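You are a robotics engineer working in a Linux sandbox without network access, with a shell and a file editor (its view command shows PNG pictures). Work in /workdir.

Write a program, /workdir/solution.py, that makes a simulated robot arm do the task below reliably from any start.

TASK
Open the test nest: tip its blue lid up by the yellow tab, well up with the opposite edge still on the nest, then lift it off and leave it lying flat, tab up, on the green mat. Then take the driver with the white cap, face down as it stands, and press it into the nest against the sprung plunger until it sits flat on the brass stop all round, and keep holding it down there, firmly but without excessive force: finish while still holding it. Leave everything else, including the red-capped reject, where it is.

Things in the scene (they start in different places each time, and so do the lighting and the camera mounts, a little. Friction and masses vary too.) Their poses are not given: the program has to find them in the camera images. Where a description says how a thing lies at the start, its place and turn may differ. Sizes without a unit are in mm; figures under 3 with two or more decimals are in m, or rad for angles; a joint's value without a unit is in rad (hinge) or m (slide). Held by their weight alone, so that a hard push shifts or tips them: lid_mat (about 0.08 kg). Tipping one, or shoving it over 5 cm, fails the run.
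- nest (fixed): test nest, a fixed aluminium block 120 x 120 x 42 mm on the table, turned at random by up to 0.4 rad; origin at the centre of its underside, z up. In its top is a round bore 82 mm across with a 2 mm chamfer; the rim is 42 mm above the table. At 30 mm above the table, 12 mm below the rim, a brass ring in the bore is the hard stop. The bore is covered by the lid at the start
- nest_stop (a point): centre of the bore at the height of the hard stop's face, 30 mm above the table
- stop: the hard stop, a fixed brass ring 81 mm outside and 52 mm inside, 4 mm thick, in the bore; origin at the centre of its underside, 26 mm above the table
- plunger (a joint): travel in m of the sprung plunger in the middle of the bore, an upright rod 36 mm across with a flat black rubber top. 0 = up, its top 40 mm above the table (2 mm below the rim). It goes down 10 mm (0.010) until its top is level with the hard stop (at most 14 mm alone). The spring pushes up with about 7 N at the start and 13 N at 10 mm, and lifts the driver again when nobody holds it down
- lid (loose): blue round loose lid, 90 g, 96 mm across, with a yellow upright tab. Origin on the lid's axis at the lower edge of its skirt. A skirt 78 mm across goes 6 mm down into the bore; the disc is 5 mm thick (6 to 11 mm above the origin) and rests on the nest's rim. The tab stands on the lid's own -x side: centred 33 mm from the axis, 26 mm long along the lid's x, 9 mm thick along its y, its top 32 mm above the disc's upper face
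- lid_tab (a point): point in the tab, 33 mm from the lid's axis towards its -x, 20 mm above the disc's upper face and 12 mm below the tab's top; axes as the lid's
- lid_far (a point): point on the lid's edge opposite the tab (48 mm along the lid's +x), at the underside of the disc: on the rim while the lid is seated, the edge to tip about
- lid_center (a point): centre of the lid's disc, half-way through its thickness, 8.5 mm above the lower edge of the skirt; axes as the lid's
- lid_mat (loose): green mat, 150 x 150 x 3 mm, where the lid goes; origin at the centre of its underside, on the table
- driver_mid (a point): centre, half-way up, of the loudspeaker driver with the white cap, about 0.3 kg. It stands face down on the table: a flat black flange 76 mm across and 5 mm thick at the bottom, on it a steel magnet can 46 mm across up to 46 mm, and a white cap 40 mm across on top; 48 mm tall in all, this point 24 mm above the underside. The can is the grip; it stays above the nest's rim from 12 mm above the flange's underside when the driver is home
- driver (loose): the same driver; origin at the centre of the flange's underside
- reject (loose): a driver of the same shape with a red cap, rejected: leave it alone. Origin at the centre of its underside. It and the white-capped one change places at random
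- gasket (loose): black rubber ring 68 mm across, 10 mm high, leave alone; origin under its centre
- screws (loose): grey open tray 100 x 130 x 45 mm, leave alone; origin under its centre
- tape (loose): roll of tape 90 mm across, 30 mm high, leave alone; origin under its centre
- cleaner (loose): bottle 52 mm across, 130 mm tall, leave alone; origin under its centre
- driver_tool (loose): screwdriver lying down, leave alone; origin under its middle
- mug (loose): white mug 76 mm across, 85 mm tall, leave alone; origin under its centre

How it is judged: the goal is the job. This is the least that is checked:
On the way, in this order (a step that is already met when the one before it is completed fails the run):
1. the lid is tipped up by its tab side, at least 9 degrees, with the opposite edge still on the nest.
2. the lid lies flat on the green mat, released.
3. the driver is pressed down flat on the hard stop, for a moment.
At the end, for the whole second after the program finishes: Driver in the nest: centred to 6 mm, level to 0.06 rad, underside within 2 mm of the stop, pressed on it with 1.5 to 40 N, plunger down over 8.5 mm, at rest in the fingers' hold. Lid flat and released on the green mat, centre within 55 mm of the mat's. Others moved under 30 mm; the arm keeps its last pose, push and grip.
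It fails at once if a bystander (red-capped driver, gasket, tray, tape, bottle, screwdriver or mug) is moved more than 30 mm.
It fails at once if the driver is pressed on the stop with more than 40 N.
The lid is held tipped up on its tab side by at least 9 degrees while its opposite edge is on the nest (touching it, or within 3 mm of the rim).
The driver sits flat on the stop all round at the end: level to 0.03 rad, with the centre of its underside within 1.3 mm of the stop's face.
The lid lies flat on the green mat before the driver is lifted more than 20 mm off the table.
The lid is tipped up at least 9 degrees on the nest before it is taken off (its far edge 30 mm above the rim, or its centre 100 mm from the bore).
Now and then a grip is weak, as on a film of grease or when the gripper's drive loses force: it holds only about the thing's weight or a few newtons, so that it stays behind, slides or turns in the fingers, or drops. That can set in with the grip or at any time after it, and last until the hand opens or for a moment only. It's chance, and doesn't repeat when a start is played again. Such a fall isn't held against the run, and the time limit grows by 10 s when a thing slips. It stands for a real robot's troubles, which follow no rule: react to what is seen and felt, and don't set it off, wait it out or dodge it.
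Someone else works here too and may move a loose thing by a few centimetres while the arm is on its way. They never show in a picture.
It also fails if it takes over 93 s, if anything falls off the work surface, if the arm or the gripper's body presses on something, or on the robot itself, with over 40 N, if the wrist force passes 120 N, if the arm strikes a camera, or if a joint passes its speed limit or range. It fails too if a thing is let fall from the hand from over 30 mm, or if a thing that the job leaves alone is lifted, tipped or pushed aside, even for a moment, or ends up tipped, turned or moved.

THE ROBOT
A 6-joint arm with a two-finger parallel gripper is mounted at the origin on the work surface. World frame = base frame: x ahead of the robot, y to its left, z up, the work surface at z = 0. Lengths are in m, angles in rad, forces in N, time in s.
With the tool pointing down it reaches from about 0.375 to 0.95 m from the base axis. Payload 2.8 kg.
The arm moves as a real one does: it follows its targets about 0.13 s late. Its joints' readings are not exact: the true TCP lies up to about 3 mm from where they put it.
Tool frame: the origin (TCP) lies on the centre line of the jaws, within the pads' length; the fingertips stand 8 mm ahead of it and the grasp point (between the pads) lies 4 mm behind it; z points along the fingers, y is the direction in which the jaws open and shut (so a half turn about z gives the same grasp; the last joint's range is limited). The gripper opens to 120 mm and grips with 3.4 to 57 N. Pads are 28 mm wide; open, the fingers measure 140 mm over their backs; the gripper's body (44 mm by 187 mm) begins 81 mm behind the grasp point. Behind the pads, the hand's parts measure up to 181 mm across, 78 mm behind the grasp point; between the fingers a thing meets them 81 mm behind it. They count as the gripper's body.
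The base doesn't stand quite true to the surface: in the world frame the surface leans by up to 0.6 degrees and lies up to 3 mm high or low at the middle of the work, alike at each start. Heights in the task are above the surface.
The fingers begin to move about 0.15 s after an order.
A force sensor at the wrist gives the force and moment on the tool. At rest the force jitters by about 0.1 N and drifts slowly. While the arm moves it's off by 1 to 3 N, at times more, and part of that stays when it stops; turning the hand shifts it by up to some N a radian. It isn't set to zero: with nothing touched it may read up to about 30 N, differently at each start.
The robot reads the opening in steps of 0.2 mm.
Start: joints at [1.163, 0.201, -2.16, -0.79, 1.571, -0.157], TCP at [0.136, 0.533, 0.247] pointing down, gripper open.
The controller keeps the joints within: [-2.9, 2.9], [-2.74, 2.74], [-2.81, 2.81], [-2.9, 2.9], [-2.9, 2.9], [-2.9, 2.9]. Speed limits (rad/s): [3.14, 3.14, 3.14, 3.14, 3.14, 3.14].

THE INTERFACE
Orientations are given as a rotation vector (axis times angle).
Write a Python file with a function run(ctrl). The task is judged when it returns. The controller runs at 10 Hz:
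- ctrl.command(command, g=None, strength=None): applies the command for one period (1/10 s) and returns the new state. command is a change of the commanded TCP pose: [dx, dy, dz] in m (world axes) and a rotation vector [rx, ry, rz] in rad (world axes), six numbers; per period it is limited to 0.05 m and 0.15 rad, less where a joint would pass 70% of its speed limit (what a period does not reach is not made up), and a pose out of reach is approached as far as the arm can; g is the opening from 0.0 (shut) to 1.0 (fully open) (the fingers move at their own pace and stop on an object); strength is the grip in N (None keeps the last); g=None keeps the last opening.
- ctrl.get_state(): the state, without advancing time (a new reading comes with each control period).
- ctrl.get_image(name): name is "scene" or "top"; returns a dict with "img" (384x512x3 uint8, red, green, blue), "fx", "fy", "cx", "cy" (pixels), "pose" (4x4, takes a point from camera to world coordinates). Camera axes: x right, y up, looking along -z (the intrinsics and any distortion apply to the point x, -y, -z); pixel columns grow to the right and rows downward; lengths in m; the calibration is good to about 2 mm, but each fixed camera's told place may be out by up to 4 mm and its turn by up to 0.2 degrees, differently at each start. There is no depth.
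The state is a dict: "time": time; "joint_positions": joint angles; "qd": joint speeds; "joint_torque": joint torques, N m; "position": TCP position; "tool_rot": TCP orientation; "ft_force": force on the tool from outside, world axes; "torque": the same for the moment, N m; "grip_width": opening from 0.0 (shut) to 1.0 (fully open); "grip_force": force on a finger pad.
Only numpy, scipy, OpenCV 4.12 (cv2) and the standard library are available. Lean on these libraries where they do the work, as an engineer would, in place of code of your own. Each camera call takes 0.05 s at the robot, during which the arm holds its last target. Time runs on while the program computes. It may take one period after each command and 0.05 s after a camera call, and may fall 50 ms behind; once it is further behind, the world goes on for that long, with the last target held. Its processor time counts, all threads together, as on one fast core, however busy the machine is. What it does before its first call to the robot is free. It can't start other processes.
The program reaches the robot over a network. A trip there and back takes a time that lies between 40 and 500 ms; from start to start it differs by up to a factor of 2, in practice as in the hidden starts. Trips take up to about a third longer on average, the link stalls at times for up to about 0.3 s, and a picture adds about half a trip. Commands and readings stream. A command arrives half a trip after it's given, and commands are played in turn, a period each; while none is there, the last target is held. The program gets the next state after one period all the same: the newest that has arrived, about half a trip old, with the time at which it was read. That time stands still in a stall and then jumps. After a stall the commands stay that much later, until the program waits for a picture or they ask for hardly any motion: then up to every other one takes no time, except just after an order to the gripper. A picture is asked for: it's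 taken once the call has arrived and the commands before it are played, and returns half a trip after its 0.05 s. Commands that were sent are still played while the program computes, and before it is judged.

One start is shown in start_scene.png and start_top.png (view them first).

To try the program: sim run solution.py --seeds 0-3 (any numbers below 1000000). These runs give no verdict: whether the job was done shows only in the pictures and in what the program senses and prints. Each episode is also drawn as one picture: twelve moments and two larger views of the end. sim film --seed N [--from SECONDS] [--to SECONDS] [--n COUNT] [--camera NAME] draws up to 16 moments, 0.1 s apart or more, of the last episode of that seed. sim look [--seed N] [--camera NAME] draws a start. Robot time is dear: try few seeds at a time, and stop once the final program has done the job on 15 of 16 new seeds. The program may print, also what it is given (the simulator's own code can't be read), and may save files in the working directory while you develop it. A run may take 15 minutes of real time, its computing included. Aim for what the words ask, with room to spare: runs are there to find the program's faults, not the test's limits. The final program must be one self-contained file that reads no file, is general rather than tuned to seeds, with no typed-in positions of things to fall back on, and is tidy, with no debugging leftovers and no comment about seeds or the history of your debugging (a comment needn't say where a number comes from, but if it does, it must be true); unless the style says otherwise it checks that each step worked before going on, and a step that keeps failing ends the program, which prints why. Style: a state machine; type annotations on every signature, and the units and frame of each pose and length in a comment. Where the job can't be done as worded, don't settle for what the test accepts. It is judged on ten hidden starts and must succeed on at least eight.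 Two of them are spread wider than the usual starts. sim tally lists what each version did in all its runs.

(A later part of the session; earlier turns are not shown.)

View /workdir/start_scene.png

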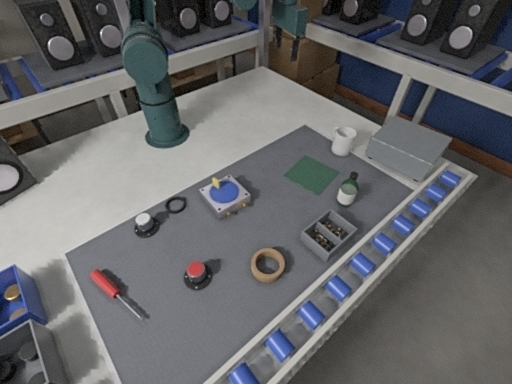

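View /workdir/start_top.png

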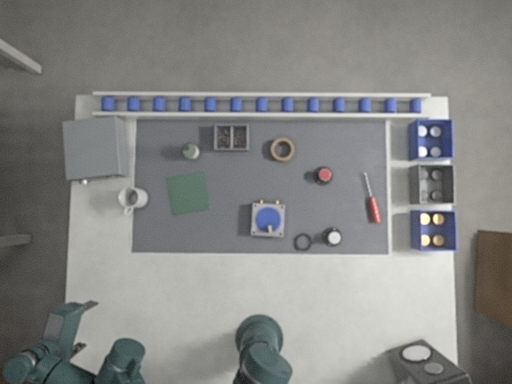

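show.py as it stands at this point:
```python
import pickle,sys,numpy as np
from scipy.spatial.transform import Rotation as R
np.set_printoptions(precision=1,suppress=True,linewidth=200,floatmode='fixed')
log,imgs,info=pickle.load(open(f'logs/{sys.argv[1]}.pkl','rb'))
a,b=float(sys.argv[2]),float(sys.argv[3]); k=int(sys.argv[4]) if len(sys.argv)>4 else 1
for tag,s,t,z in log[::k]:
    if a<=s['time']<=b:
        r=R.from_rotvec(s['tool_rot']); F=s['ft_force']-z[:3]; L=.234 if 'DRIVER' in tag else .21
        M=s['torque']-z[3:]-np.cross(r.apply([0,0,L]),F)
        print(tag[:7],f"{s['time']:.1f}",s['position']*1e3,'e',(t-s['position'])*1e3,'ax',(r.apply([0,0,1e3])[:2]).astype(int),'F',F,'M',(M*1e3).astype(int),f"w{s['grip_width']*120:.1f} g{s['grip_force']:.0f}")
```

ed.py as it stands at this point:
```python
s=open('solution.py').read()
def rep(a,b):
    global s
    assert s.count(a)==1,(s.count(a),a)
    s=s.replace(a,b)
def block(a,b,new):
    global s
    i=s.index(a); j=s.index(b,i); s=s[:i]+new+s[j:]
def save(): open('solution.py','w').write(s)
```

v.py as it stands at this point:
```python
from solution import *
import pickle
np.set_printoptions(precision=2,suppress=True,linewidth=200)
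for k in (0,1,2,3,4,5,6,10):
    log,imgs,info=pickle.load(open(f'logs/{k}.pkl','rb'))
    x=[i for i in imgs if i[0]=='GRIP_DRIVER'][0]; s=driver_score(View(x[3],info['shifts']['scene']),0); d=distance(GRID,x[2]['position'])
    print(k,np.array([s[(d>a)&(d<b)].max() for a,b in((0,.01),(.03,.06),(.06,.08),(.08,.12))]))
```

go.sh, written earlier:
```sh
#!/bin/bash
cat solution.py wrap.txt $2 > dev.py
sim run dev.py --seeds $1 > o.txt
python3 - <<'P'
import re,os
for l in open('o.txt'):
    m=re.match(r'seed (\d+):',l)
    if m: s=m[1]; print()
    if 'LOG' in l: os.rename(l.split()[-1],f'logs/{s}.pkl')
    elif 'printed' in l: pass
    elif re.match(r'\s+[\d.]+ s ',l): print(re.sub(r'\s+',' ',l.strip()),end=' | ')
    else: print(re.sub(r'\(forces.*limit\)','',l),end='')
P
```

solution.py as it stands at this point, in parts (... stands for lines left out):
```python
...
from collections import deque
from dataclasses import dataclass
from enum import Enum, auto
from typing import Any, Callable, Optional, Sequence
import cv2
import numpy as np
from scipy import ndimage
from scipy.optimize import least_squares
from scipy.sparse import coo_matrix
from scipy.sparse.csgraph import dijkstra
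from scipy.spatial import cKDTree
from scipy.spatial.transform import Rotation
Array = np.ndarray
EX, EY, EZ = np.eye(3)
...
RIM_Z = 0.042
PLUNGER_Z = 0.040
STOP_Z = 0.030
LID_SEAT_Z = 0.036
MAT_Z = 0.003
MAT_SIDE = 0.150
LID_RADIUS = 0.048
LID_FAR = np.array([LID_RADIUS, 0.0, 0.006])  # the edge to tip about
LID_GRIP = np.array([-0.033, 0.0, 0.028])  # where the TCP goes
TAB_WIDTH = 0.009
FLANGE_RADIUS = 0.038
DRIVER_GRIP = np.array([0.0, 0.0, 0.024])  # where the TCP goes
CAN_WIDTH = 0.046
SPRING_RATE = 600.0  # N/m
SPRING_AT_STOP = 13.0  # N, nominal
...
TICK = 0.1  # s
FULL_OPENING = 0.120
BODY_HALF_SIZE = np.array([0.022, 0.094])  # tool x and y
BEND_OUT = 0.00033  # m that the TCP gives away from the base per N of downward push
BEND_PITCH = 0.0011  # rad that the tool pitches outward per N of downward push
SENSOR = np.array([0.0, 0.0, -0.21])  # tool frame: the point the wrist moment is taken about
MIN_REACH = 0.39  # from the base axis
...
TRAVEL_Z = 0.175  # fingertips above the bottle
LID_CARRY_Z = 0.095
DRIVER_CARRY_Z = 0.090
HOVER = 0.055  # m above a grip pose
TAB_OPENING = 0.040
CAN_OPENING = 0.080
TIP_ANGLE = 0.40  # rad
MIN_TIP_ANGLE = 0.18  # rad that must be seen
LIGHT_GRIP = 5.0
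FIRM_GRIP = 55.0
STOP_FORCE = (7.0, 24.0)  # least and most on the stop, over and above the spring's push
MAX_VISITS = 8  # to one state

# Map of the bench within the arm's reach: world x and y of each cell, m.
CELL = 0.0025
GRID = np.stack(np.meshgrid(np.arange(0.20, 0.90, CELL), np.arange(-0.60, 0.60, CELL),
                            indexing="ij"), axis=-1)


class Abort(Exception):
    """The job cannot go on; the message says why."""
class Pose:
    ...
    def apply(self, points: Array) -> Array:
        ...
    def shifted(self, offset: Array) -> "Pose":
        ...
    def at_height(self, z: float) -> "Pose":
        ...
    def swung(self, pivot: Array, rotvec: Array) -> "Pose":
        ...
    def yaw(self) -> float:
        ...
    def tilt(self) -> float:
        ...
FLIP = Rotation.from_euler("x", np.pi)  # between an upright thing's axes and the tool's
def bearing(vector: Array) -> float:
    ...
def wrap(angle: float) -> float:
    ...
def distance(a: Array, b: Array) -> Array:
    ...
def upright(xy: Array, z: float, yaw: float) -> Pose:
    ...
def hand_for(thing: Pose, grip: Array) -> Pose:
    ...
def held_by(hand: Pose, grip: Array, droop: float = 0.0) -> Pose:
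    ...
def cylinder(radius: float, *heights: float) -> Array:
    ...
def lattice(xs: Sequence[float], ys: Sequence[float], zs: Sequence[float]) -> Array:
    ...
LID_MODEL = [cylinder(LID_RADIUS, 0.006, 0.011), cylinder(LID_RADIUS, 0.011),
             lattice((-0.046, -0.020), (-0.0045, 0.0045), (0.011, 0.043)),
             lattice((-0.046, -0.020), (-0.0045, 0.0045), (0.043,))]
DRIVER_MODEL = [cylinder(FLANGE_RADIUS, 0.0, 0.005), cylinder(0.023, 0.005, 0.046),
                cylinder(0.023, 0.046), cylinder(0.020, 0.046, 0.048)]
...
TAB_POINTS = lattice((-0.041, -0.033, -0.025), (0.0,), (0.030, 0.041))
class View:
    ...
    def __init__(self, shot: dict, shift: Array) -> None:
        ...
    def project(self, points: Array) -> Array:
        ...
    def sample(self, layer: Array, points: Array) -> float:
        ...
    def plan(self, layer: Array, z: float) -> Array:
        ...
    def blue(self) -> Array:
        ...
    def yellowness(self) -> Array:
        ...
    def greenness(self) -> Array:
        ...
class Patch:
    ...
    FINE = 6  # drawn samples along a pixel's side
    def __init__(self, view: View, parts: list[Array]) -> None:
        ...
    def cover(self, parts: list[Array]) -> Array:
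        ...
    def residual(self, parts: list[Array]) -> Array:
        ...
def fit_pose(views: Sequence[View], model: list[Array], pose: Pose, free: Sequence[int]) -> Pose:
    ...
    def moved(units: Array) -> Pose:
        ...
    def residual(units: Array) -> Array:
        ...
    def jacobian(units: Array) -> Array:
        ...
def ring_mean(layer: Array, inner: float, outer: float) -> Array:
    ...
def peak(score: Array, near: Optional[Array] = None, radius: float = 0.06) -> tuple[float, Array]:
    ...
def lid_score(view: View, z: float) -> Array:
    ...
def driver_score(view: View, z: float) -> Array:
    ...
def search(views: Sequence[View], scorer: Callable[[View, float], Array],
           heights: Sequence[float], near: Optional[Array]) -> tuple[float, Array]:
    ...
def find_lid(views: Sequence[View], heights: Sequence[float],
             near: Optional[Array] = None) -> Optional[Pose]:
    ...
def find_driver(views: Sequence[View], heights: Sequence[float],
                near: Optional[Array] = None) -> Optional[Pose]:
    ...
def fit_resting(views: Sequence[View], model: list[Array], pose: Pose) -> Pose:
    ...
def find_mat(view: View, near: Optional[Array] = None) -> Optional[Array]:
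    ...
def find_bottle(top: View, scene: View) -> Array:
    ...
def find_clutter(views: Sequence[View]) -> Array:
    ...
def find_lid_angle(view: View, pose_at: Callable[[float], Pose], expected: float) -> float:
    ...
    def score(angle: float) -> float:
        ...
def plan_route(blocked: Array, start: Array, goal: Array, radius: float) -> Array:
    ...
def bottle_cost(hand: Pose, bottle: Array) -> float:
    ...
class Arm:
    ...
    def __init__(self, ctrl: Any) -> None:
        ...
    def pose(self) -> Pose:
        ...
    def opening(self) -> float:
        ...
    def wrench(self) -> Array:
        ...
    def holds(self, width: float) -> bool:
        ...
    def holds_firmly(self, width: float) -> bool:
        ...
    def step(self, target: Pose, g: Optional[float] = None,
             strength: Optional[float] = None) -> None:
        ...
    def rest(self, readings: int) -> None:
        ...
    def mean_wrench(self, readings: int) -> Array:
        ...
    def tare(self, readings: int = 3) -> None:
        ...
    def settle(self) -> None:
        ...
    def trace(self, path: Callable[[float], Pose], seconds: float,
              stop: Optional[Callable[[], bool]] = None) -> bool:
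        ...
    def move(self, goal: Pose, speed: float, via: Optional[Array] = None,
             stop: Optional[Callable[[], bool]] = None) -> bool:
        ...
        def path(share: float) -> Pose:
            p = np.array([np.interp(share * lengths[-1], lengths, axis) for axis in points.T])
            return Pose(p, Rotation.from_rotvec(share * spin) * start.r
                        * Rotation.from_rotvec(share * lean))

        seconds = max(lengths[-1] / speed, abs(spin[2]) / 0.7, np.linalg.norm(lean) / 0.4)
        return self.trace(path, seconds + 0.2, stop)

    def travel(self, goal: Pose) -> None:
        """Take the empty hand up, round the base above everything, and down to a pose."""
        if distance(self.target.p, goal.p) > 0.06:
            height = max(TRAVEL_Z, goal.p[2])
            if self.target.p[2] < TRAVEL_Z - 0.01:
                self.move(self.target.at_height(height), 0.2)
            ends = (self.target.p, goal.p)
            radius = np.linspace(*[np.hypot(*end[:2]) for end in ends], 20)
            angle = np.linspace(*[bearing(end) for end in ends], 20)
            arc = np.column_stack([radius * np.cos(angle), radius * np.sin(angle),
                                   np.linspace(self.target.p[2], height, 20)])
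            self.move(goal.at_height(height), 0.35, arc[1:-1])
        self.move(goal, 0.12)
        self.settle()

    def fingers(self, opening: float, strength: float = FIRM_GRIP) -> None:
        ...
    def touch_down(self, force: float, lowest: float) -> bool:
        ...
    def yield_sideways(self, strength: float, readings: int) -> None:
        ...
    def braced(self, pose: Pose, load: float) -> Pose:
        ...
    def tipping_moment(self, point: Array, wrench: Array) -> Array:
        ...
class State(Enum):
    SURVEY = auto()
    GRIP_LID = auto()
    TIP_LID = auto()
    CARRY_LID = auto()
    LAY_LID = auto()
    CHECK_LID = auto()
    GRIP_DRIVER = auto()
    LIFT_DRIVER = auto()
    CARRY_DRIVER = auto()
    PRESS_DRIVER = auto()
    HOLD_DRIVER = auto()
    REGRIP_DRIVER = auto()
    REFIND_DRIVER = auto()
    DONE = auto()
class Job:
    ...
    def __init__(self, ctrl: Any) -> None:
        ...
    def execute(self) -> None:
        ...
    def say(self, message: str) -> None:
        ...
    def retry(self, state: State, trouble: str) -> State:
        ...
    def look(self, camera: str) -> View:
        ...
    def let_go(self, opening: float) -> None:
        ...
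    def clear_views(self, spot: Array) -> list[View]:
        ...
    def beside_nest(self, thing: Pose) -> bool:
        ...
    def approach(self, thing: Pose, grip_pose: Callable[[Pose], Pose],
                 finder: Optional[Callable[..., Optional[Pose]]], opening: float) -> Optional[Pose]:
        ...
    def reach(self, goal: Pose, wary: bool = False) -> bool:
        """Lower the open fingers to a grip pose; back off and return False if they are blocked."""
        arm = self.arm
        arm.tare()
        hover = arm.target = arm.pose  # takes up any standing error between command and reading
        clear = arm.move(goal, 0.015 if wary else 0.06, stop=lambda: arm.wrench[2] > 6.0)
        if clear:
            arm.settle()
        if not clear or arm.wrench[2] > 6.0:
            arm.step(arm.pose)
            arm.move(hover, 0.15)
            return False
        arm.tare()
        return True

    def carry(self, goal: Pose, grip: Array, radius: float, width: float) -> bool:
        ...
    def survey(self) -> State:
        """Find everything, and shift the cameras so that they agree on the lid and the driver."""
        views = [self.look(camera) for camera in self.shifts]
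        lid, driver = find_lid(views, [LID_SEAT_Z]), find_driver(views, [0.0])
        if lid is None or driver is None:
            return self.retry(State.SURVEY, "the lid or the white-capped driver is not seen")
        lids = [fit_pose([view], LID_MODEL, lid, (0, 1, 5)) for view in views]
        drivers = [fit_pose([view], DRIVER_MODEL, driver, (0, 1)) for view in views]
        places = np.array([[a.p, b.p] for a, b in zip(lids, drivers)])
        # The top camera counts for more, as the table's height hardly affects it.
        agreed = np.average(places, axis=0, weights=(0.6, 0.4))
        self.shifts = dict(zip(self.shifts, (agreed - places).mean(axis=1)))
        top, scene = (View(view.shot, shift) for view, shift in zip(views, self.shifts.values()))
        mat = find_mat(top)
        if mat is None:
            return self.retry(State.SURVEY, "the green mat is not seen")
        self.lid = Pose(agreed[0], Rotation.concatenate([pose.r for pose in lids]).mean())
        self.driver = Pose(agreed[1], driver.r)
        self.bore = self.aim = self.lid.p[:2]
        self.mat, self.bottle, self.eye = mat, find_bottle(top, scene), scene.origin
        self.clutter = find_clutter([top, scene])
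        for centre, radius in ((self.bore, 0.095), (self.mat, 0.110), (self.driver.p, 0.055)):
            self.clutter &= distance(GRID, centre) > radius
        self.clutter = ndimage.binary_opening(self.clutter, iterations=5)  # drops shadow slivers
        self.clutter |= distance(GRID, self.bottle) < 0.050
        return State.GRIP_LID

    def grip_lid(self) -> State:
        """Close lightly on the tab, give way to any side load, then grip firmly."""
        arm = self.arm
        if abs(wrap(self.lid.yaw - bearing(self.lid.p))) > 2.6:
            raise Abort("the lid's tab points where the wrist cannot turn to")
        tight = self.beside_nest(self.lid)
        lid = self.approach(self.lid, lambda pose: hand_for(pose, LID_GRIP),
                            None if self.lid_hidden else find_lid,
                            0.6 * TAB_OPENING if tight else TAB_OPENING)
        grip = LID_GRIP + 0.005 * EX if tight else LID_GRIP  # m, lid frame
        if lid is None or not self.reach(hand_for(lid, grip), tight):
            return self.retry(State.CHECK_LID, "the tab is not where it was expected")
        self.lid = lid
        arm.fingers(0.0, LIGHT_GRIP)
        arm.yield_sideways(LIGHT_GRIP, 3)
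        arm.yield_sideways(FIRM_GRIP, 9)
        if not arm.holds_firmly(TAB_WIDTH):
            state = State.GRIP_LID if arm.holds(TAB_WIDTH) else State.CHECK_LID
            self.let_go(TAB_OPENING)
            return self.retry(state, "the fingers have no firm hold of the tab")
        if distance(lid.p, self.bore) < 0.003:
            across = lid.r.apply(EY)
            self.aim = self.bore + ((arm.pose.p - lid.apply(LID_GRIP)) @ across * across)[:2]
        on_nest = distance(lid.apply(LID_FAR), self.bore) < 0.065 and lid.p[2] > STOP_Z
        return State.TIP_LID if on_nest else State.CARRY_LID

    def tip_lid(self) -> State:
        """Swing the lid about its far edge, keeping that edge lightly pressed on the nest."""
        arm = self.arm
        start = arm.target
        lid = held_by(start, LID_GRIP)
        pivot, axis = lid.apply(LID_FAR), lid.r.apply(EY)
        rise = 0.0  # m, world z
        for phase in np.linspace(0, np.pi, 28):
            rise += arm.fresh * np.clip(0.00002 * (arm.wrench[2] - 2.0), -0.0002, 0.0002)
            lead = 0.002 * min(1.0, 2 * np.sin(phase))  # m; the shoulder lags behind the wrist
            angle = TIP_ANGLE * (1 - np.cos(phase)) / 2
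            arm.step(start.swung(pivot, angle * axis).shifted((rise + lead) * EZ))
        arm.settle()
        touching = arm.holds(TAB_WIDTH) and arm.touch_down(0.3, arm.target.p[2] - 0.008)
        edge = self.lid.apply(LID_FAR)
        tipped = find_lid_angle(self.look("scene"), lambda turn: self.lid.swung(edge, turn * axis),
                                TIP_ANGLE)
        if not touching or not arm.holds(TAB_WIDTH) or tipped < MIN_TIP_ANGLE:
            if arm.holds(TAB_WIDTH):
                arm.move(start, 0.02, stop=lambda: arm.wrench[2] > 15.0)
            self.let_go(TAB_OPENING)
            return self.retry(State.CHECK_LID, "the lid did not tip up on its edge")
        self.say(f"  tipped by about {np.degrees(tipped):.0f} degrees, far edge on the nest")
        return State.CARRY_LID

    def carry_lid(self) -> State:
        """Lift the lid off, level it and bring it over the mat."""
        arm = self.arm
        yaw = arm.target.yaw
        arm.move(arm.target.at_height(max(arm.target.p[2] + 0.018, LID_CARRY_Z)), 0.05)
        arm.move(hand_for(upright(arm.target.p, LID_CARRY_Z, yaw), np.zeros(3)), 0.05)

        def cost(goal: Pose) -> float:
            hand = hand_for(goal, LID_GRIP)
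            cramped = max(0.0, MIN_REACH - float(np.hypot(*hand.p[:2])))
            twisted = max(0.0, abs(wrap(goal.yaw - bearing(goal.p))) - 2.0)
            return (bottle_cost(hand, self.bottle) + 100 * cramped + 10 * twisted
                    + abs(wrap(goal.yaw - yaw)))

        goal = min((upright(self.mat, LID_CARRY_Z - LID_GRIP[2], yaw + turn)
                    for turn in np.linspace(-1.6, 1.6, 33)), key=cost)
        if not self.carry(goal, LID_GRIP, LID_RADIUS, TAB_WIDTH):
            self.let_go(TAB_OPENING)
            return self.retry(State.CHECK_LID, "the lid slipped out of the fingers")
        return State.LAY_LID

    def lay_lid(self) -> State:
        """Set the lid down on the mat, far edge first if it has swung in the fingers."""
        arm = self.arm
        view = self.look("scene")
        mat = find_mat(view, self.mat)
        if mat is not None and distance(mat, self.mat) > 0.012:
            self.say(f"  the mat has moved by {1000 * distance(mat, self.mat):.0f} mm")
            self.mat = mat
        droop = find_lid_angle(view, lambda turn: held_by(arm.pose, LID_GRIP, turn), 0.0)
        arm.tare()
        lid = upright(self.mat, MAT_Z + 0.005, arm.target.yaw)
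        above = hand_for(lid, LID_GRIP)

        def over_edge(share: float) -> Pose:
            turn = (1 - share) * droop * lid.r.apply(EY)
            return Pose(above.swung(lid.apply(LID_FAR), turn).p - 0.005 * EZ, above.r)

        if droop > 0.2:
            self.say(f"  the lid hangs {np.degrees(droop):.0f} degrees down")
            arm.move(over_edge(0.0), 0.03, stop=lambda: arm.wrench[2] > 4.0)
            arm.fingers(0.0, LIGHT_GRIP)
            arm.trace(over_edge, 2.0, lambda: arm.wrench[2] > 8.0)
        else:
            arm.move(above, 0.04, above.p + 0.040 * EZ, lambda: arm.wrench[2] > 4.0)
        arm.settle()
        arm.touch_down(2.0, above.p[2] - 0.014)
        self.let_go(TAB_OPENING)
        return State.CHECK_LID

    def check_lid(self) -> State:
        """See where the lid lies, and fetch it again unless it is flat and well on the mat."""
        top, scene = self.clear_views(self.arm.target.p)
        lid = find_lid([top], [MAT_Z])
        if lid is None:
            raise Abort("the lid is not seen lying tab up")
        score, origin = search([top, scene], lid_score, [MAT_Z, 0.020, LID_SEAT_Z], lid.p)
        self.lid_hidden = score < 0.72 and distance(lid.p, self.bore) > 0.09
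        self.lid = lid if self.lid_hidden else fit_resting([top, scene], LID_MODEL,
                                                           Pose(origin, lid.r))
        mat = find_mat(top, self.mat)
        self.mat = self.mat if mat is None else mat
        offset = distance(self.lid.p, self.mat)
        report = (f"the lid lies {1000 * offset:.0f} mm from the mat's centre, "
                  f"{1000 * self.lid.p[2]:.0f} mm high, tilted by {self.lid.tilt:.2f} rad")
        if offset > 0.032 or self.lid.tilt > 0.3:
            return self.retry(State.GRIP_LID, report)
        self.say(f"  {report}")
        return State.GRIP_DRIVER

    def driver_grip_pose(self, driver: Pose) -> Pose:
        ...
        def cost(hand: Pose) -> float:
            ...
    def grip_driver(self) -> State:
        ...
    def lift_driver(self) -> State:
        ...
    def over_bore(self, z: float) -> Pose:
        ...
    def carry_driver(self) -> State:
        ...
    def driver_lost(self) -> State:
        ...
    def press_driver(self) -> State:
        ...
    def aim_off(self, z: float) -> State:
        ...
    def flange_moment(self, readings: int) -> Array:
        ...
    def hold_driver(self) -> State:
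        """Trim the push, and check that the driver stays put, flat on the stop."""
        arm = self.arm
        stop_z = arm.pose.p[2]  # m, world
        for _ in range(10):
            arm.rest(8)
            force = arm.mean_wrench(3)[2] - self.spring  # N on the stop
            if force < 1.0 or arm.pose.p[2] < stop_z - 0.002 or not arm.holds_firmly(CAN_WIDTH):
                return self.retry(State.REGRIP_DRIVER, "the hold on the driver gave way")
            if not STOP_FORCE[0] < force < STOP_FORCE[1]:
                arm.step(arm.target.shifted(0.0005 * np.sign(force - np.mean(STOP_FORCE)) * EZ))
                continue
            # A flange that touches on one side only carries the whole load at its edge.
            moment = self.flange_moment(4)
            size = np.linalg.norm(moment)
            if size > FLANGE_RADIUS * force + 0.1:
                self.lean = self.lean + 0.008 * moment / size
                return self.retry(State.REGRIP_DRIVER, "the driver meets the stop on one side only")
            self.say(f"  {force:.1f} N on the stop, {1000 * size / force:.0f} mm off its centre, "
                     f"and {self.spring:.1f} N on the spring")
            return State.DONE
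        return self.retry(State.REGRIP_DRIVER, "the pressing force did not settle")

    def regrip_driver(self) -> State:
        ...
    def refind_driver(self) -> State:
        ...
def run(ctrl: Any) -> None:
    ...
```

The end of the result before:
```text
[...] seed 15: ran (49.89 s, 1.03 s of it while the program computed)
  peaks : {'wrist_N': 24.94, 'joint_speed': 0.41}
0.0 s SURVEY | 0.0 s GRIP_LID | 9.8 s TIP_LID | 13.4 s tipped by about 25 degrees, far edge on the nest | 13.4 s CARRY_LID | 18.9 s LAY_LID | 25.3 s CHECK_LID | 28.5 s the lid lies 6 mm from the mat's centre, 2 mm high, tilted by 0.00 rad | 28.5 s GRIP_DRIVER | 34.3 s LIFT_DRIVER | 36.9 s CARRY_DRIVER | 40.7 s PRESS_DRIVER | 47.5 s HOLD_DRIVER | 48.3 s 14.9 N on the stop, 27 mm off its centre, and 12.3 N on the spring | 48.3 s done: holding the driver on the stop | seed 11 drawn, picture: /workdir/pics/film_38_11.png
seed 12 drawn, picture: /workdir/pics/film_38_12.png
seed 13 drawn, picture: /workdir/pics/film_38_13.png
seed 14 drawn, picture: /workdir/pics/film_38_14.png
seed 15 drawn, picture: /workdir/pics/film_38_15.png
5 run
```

```bash
cd /workdir; python3 show.py 11 35 37 3;echo; python3 show.py 11 43 45.6 2; for k in 9 11 12 13 14 15; do python3 show.py $k 0 100 | tail -n 22 | sed -n '1p;8p;22p'; echo; done; python3 show.py 9 9 13.2 3; sim film --seed 9 --from 9 --to 15 --n 4;  sim film --seed 15 --from 9 --to 25 --n 16
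```

View /workdir/pics/film_38_15.png

```text
LIFT_DR 35.3 [ 476.8 -454.0   23.4] e [0.3 0.1 0.6] ax [0 0] F [ 0.1 -0.4  0.6] M [-81  22  -2] w45.6 g10
LIFT_DR 35.6 [ 477.0 -453.7   23.3] e [ 0.1 -0.2  1.3] ax [0 0] F [-0.5 -0.2  0.9] M [-98 -16   9] w45.6 g17
LIFT_DR 35.9 [ 477.1 -453.6   23.3] e [ 0.0 -0.3  8.2] ax [0 0] F [-0.5  0.1  1.3] M [-171  -24    5] w45.6 g17
LIFT_DR 36.2 [ 477.9 -453.9   27.3] e [-0.7 -0.1  6.7] ax [1 0] F [-0.3  0.8 -1.8] M [-183  -47   17] w45.6 g17
LIFT_DR 36.5 [ 478.2 -454.3   34.0] e [-1.1  0.4  0.0] ax [2 0] F [-0.1  0.3 -1.6] M [-133  -74   15] w45.6 g17
LIFT_DR 36.8 [ 477.8 -453.8   34.0] e [-0.6 -0.1 -1.5] ax [1 0] F [ 0.4 -0.5 -0.1] M [-30   4  28] w45.6 g17

LIFT_DR 43.2 [ 477.4 -454.4   24.6] e [-0.3  0.6  0.1] ax [1 0] F [-0.8  0.5  2.8] M [182 -32  23] w45.2 g55
LIFT_DR 43.4 [ 477.4 -454.4   24.6] e [-0.2  0.6  4.4] ax [1 0] F [-0.8  0.3  3.0] M [236 -32  20] w45.2 g55
LIFT_DR 43.6 [ 477.4 -454.4   24.5] e [-0.2  0.6  8.8] ax [1 0] F [-1.0  0.5  3.0] M [188 -71   9] w45.2 g55
LIFT_DR 43.8 [ 477.4 -454.4   27.1] e [-0.2  0.6  6.9] ax [0 0] F [-0.3 -0.2 -3.4] M [ 39 -68  -6] w45.2 g55
LIFT_DR 44.0 [ 478.4 -455.7   34.2] e [-1.2  1.9 -0.2] ax [ 3 -2] F [-0.2 -0.1 -2.9] M [ -2 -32  -5] w45.2 g55
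LIFT_DR 44.2 [ 477.4 -454.5   34.4] e [-0.2  0.7 -0.4] ax [1 0] F [-0.3  0.1 -2.7] M [-25 -41  -4] w45.2 g55
CARRY_D 44.3 [ 477.3 -454.3   34.4] e [-0.1  0.5  4.9] ax [1 0] F [-0.3 -0.1 -2.6] M [ 15 -49  -3] w45.2 g55
CARRY_D 44.6 [ 477.0 -454.0   35.0] e [ 0.1  0.2 18.3] ax [0 0] F [-0.5 -0.2 -2.8] M [  43 -102  -11] w45.2 g55
CARRY_D 44.7 [ 476.9 -453.9   37.6] e [ 0.2  0.1 33.0] ax [0 1] F [-0.3 -0.0 -3.1] M [  0 -43 -12] w45.2 g55
CARRY_D 45.0 [ 478.5 -455.8   58.5] e [-1.4  2.0 26.2] ax [ 4 -5] F [ 0.7 -0.7  1.9] M [ 82 137  -3] w16.5 g0
CARRY_D 45.2 [ 477.0 -454.7   73.9] e [ 0.2  0.9 16.1] ax [ 0 -1] F [-0.5 -0.5  0.0] M [ 72 -86  -7] w0.4 g0
CARRY_D 45.4 [ 477.2 -454.5   86.5] e [0.3 2.1 3.5] ax [ 1 -1] F [-0.1  0.2  0.4] M [-53 -15  -7] w0.4 g0
CARRY_D 45.6 [ 477.0 -454.2   90.2] e [ 0.6  1.8 -0.2] ax [0 0] F [ 0.1 -0.2  0.0] M [43 11 -5] w0.4 g0
PRESS_D 78.4 [489.3  50.3  57.9] e [-3.6  0.3 -3.0] ax [-3  0] F [ 1.1 -0.4 11.6] M [ 29 197   3] w45.2 g55
PRESS_D 79.1 [489.3  50.3  57.0] e [-6.0  0.5 -3.8] ax [-3  0] F [ 1.2 -0.7 13.0] M [ 97 212  14] w45.2 g55
HOLD_DR 80.5 [489.8  49.9  56.2] e [-6.5  0.9 -4.5] ax [-1  0] F [ 1.2 -1.8 23.7] M [215 403  17] w45.2 g55

PRESS_D 68.8 [493.9 -91.9  54.2] e [-4.1  1.1 -3.1] ax [-1  1] F [-0.3  0.0 12.1] M [-24 -87   7] w45.2 g55
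PRESS_D 69.5 [493.8 -91.9  53.6] e [-5.9  1.8 -4.3] ax [-1  1] F [ 0.4 -0.0 11.8] M [-63 -34  11] w45.2 g55
HOLD_DR 70.9 [493.8 -91.9  52.7] e [-5.9  1.8 -4.9] ax [0 1] F [-6.2  1.3 29.1] M [  82 -323    2] w45.2 g55

PRESS_D 54.1 [456.7  -3.9  56.9] e [-4.2  1.3 -4.0] ax [0 0] F [-0.1 -0.1 12.0] M [14 63  5] w45.2 g55
PRESS_D 54.8 [456.7  -3.9  56.1] e [-6.3  1.7 -5.0] ax [-1  0] F [ 0.5 -0.0 12.2] M [  0  32 -12] w45.2 g55
HOLD_DR 56.2 [456.7  -3.9  55.4] e [-6.3  1.8 -5.7] ax [0 0] F [-7.2 -0.1 32.4] M [ 339 -209   26] w45.2 g55

PRESS_D 44.2 [536.6  -2.6  54.4] e [-4.8  0.6 -3.2] ax [-2  1] F [ 1.5  0.0 11.7] M [-30 -25  17] w45.2 g55
PRESS_D 45.0 [536.6  -2.6  54.4] e [-5.9  0.8 -4.9] ax [-2  1] F [ 1.7 -0.1 11.6] M [ 7 13  0] w45.2 g55
HOLD_DR 46.4 [536.6  -2.7  53.1] e [-6.0  0.9 -5.1] ax [-1  1] F [-4.6 -0.4 28.2] M [ 296 -215   24] w45.2 g55

PRESS_D 42.9 [453.8 -70.3  54.9] e [-4.8  1.5 -3.1] ax [-2  0] F [ 0.1 -0.1 11.6] M [-38 -66  10] w45.2 g55
PRESS_D 43.6 [453.8 -70.3  54.8] e [-5.9  1.9 -4.8] ax [-2  0] F [ 0.4  0.1 12.0] M [-132  -22   18] w45.2 g55
HOLD_DR 45.0 [453.8 -70.3  53.7] e [-6.0  1.8 -4.9] ax [-1  0] F [-5.3  3.0 30.0] M [-481 -190  -28] w45.2 g55

PRESS_D 46.2 [596.9  70.9  53.4] e [-3.9 -0.3 -3.3] ax [-3  1] F [-0.5 -0.1 12.2] M [ -3  13 -15] w45.2 g55
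PRESS_D 46.9 [596.9  70.9  53.1] e [-5.5 -0.3 -4.8] ax [-3  1] F [-0.4  0.2 12.0] M [-58 -50   0] w45.2 g55
HOLD_DR 48.3 [596.9  71.0  52.3] e [-5.5 -0.3 -5.5] ax [-3  0] F [-7.1  0.6 27.4] M [-241 -334  -26] w45.2 g55

GRIP_LI 9.2 [461.2  32.8  63.4] e [0.4 0.2 0.6] ax [-1  0] F [-0.4  0.0  0.4] M [-20 -33   7] w8.8 g55
TIP_LID 9.5 [461.2  32.8  63.4] e [0.4 0.2 1.1] ax [-1  0] F [-0.2  0.1  0.1] M [-22  17   7] w8.8 g55
TIP_LID 9.8 [461.2  32.8  63.5] e [0.8 0.5 3.9] ax [-1  0] F [-0.2 -0.1  0.3] M [ 40  35 -10] w8.8 g55
TIP_LID 10.1 [461.5  31.4  64.1] e [1.4 2.3 6.8] ax [-10  -4] F [0.1 0.8 1.9] M [  63 -231   29] w8.8 g55
TIP_LID 10.4 [461.4  32.4  68.3] e [2.9 2.3 6.9] ax [-43 -26] F [ 0.3  0.3 -1.1] M [-54  38   0] w8.8 g55
TIP_LID 10.7 [462.4  33.3  72.4] e [3.9 2.5 7.9] ax [-86 -52] F [-0.1 -0.3 -1.5] M [ 80 -82   5] w8.8 g55
TIP_LID 11.0 [463.9  34.5  77.0] e [4.7 2.8 8.2] ax [-139  -85] F [ 0.0  0.0 -0.6] M [  59 -109   -2] w8.8 g55
TIP_LID 11.2 [465.6  35.6  81.1] e [5.4 3.1 8.4] ax [-188 -114] F [-0.0 -0.1 -1.1] M [  85 -142   -3] w8.8 g55
TIP_LID 11.6 [468.0  37.4  86.3] e [4.9 2.6 6.3] ax [-250 -152] F [ 0.1 -0.2 -1.2] M [ 159 -140  -22] w8.8 g55
TIP_LID 11.9 [470.1  38.8  90.0] e [3.9 1.9 3.1] ax [-296 -180] F [-0.3 -0.2 -0.7] M [ 189 -303   -5] w8.8 g55
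TIP_LID 12.1 [472.6  40.0  92.4] e [1.8 0.8 0.1] ax [-318 -195] F [-0.1  0.6 -1.4] M [  17 -232   49] w8.8 g55
TIP_LID 12.5 [474.8  40.8  94.2] e [-0.5  0.1 -1.7] ax [-327 -204] F [-0.2  0.4 -0.8] M [  90 -297   37] w8.8 g55
TIP_LID 12.8 [474.2  40.7  92.6] e [ 0.1  0.1 -0.2] ax [-331 -204] F [-0.4 -0.1  1.6] M [ 265 -368   11] w8.8 g55
TIP_LID 13.1 [474.2  40.7  92.4] e [0.1 0.2 0.6] ax [-331 -205] F [-1.9 -0.2  5.3] M [ 388 -563   61] w8.8 g55
picture: /workdir/pics/part_1_9.png
picture: /workdir/pics/part_2_15.png
```

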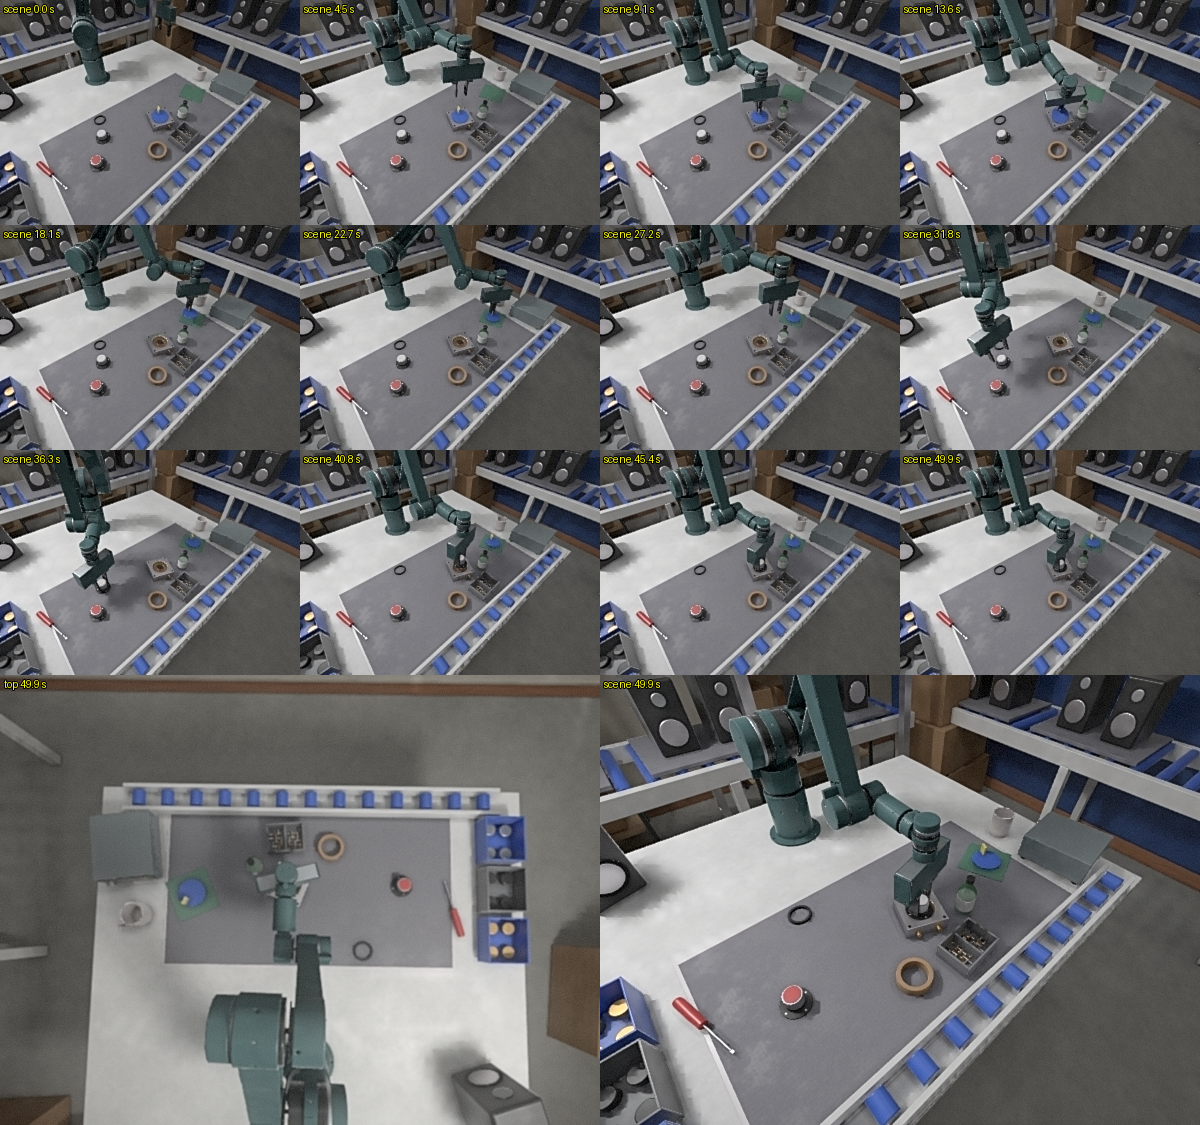

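```bash
cd /workdir; python3 - <<'E'
from ed import *
rep("lid, driver = find_lid(views, [LID_SEAT_Z])","lid, driver = find_lid(views[:1], [LID_SEAT_Z])")
block("        places = np.array","        top, scene = (View",'''        places = np.array([[a.p, b.p] for a, b in zip(lids, drivers)])  # m, world, by camera
        gaps = places[1] - places[0]
        self.lid_hidden = search(views[1:], lid_score, [LID_SEAT_Z], lid.p)[0] < IN_FULL_VIEW
        if self.lid_hidden or distance(gaps[0], gaps[1]) > 0.007:
            gaps[:] = min(gaps, key=np.linalg.norm)
            lids = lids[:1]
        # The top camera counts for more, as the table's height hardly affects it.
        agreed = places[0] + 0.4 * gaps
        self.shifts = {"top": 0.4 * gaps.mean(axis=0), "scene": -0.6 * gaps.mean(axis=0)}
''')
rep("score < 0.72 and","score < IN_FULL_VIEW and")
rep("MAX_VISITS = 8  # to one state\n","MAX_VISITS = 8  # to one state\nLAST_RESEAT = 76.0  # s; after this there is no time to seat the driver again\nIN_FULL_VIEW = 0.72  # least lid_score of a lid that nothing hides\n")
rep("""            if size > FLANGE_RADIUS * force + 0.1:
""","""            if size > FLANGE_RADIUS * force + 0.03:
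                if arm.state["time"] > LAST_RESEAT:
                    raise Abort("the driver is held on the stop, but its load is one-sided")
""")
rep("if not touching or not arm.holds(TAB_WIDTH) or","if not touching or not arm.holds_firmly(TAB_WIDTH) or")
rep("""np.zeros(3)), 0.05)

        def cost""","""np.zeros(3)), 0.05)
        arm.rest(3)
        if self.droop(self.look("scene")) > 0.2:
            arm.move(arm.target.shifted(0.040 * EZ), 0.05)  # so that the low edge clears the nest

        def cost""")
rep("upright(self.mat, LID_CARRY_Z - LID_GRIP[2]","upright(self.mat, arm.target.p[2] - LID_GRIP[2]")
rep("""    def carry_lid(""",'''    def droop(self, view: View) -> float:
        """How far (rad) the held lid's far edge has swung down about the jaws' axis."""
        return find_lid_angle(view, lambda turn: held_by(self.arm.pose, LID_GRIP, turn), 0.0)

    def carry_lid(''')
rep("droop = find_lid_angle(view, lambda turn: held_by(arm.pose, LID_GRIP, turn), 0.0)","droop = self.droop(view)")
block("        if droop > 0.2:","        self.let_go(TAB_OPENING)\n        return State.CHECK_LID",'''        def upset() -> bool:
            return arm.wrench[2] > 5.0 or not arm.holds(TAB_WIDTH)

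        goal = over_edge(0.0) if droop > 0.2 else above
        if distance(arm.target.p, goal.p) > 0.005:
            arm.move(goal.at_height(arm.target.p[2]), 0.08)
        if not arm.move(goal, 0.026, stop=upset):
            arm.halt()
        if droop > 0.2 or arm.pose.p[2] > above.p[2] + 0.008 and upset():
            self.say("  the lid has shifted in the fingers")
            arm.fingers(0.0, LIGHT_GRIP)  # lets it swing level as it is lowered
            if arm.holds(TAB_WIDTH):
                arc = np.array([over_edge(share).p for share in np.linspace(0, 1, 12)])
                arm.move(over_edge(1.0), 0.03, arc[arc[:, 2] < arm.target.p[2]], upset)
        arm.settle()
        if arm.holds(TAB_WIDTH):
            arm.touch_down(2.0, above.p[2] - 0.014)
''')
rep("if droop > 0.2 or arm.pose.p[2] > above.p[2] + 0.008 and upset():","if droop > 0.2 or arm.target.p[2] > above.p[2] + 0.005:")
rep("""            arm.step(arm.pose)
""","""            arm.halt()
""")
rep("""    def travel(""",'''    def halt(self) -> None:
        """Take back the descent that has been ordered but not yet seen."""
        self.step(self.target.at_height(self.pose.p[2]))

    def travel(''')
save()
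E
cat > v.py <<'E'
from solution import *
import pickle
np.set_printoptions(precision=4,suppress=True,linewidth=200)
class C:
    def __init__(s,d): s.d=d
    def get_state(s): return dict(time=0,position=np.zeros(3),tool_rot=np.zeros(3),ft_force=np.zeros(3),torque=np.zeros(3))
    def get_image(s,n): return s.d[n][0]
for k in range(16):
    d=pickle.load(open(f'data/{k}.pkl','rb')); j=Job(C(d)); r=j.survey(); v=j.look('top')
    print(k,r,j.lid.p,j.lid_hidden,j.shifts['scene'],[lid_score(v,z)[distance(GRID,j.bore)>.1].max().round(2) for z in(.003,.036)])
E
python3 v.py; ./go.sh 7 f3.txt; sim run solution.py --seeds 100-103 | tee fin1.txt | grep -v '  [A-Z_]*$'
```

```text
0 State.GRIP_LID [ 0.6349 -0.122   0.036 ] False [ 0.0041  0.0017 -0.    ] [np.float32(0.46), np.float32(0.73)]
1 State.GRIP_LID [0.5745 0.136  0.036 ] False [-0.004  0.005 -0.   ] [np.float32(0.53), np.float32(0.75)]
2 State.GRIP_LID [ 0.5601 -0.0245  0.036 ] False [ 0.0024 -0.0004 -0.    ] [np.float32(0.51), np.float32(0.74)]
3 State.GRIP_LID [ 0.4848 -0.1076  0.036 ] False [-0.0003 -0.0009 -0.    ] [np.float32(0.34), np.float32(0.65)]
4 State.GRIP_LID [0.5426 0.0687 0.036 ] False [-0.0003 -0.0002 -0.    ] [np.float32(0.46), np.float32(0.7)]
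5 State.GRIP_LID [0.6427 0.0147 0.036 ] False [-0.0015  0.0016 -0.    ] [np.float32(0.5), np.float32(0.74)]
6 State.GRIP_LID [ 0.4898 -0.1143  0.036 ] False [-0.0018 -0.0011 -0.    ] [np.float32(0.38), np.float32(0.67)]
7 State.GRIP_LID [0.508  0.0804 0.036 ] False [-0.0001 -0.001  -0.    ] [np.float32(0.47), np.float32(0.73)]
8 State.GRIP_LID [0.5033 0.0695 0.036 ] False [-0.0037  0.0004 -0.    ] [np.float32(0.4), np.float32(0.7)]
9 State.GRIP_LID [0.49  0.05  0.036] False [ 0.0042 -0.     -0.    ] [np.float32(0.48), np.float32(0.73)]
10 State.GRIP_LID [ 0.4849 -0.0883  0.036 ] False [-0.0023 -0.001  -0.    ] [np.float32(0.53), np.float32(0.74)]
11 State.GRIP_LID [ 0.4924 -0.0944  0.036 ] False [-0.0014  0.0014 -0.    ] [np.float32(0.43), np.float32(0.76)]
12 State.GRIP_LID [ 0.4569 -0.0027  0.036 ] False [-0.0035  0.0031 -0.    ] [np.float32(0.49), np.float32(0.73)]
13 State.GRIP_LID [ 0.537  -0.0027  0.036 ] False [ 0.0017  0.001  -0.    ] [np.float32(0.44), np.float32(0.71)]
14 State.GRIP_LID [ 0.4534 -0.0689  0.036 ] False [-0.0009  0.0014 -0.    ] [np.float32(0.49), np.float32(0.73)]
15 State.GRIP_LID [0.598  0.0707 0.036 ] False [-0.0018  0.0024 -0.    ] [np.float32(0.51), np.float32(0.75)]

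seed 7: ran (65.81 s, 0.9 s of it while the program computed)
  peaks : {'wrist_N': 29.02, 'joint_speed': 0.44}
0.0 s SURVEY | 0.0 s GRIP_LID | 10.2 s the fingers have no firm hold of the tab | 10.2 s GRIP_LID | 15.8 s TIP_LID | 19.4 s tipped by about 23 degrees, far edge on the nest | 19.4 s CARRY_LID | 31.9 s LAY_LID | 35.7 s the lid has shifted in the fingers | 40.4 s CHECK_LID | 43.4 s the lid lies 7 mm from the mat's centre, 2 mm high, tilted by 0.00 rad | 43.4 s GRIP_DRIVER | 49.5 s LIFT_DRIVER | 51.7 s CARRY_DRIVER | 56.6 s PRESS_DRIVER | 63.4 s HOLD_DRIVER | 64.2 s 18.7 N on the stop, 16 mm off its centre, and 12.2 N on the spring | 64.2 s done: holding the driver on the stop | seed 7 drawn, picture: /workdir/pics/film_39_7.png
1 run
seed 100: ran (53.93 s, 0.82 s of it while the program computed)
  peaks (forces smoothed over 0.04 s; joint_speed as a share of its limit): {'wrist_N': 32.91, 'joint_speed': 0.33}
  printed:
     13.8 s    tipped by about 23 degrees, far edge on the nest
     30.2 s    the lid lies 4 mm from the mat's centre, 3 mm high, tilted by 0.00 rad
     52.3 s    20.7 N on the stop, 33 mm off its centre, and 12.4 N on the spring
     52.3 s  done: holding the driver on the stop
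seed 101: ran (50.13 s, 0.96 s of it while the program computed)
  peaks (forces smoothed over 0.04 s; joint_speed as a share of its limit): {'wrist_N': 25.76, 'joint_speed': 0.29}
  printed:
     13.0 s    tipped by about 23 degrees, far edge on the nest
     29.2 s    the lid lies 9 mm from the mat's centre, 3 mm high, tilted by 0.00 rad
     48.6 s    15.8 N on the stop, 25 mm off its centre, and 12.3 N on the spring
     48.6 s  done: holding the driver on the stop
seed 102: ran (50.48 s, 0.77 s of it while the program computed)
  peaks (forces smoothed over 0.04 s; joint_speed as a share of its limit): {'wrist_N': 31.19, 'joint_speed': 0.3}; upsets: ['lid_mat was moved 26 mm at 3.1 s']
  printed:
     13.4 s    tipped by about 23 degrees, far edge on the nest
     19.1 s    the mat has moved by 23 mm
     30.1 s    the lid lies 7 mm from the mat's centre, 3 mm high, tilted by 0.00 rad
     48.8 s    19.7 N on the stop, 16 mm off its centre, and 12.6 N on the spring
     48.8 s  done: holding the driver on the stop
seed 103: ran (73.89 s, 0.7 s of it while the program computed)
  peaks (forces smoothed over 0.04 s; joint_speed as a share of its limit): {'wrist_N': 18.5, 'joint_speed': 0.28}; upsets: ['lid_mat was moved 18 mm at 2.2 s']
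  printed:
     13.0 s    tipped by about 23 degrees, far edge on the nest
     20.3 s    the mat has moved by 23 mm
     30.4 s    the lid lies 9 mm from the mat's centre, 2 mm high, tilted by 0.00 rad
     40.4 s    the driver did not come up in a firm hold
     41.3 s    it has moved by 6 mm
     58.7 s    the driver slid in the fingers
     72.4 s    8.6 N on the stop, 35 mm off its centre, and 12.5 N on the spring
     72.4 s  done: holding the driver on the stop
seed 100 drawn, picture: /workdir/pics/film_43_100.png
seed 101 drawn, picture: /workdir/pics/film_43_101.png
seed 102 drawn, picture: /workdir/pics/film_43_102.png
seed 103 drawn, picture: /workdir/pics/film_43_103.png
4 run
```

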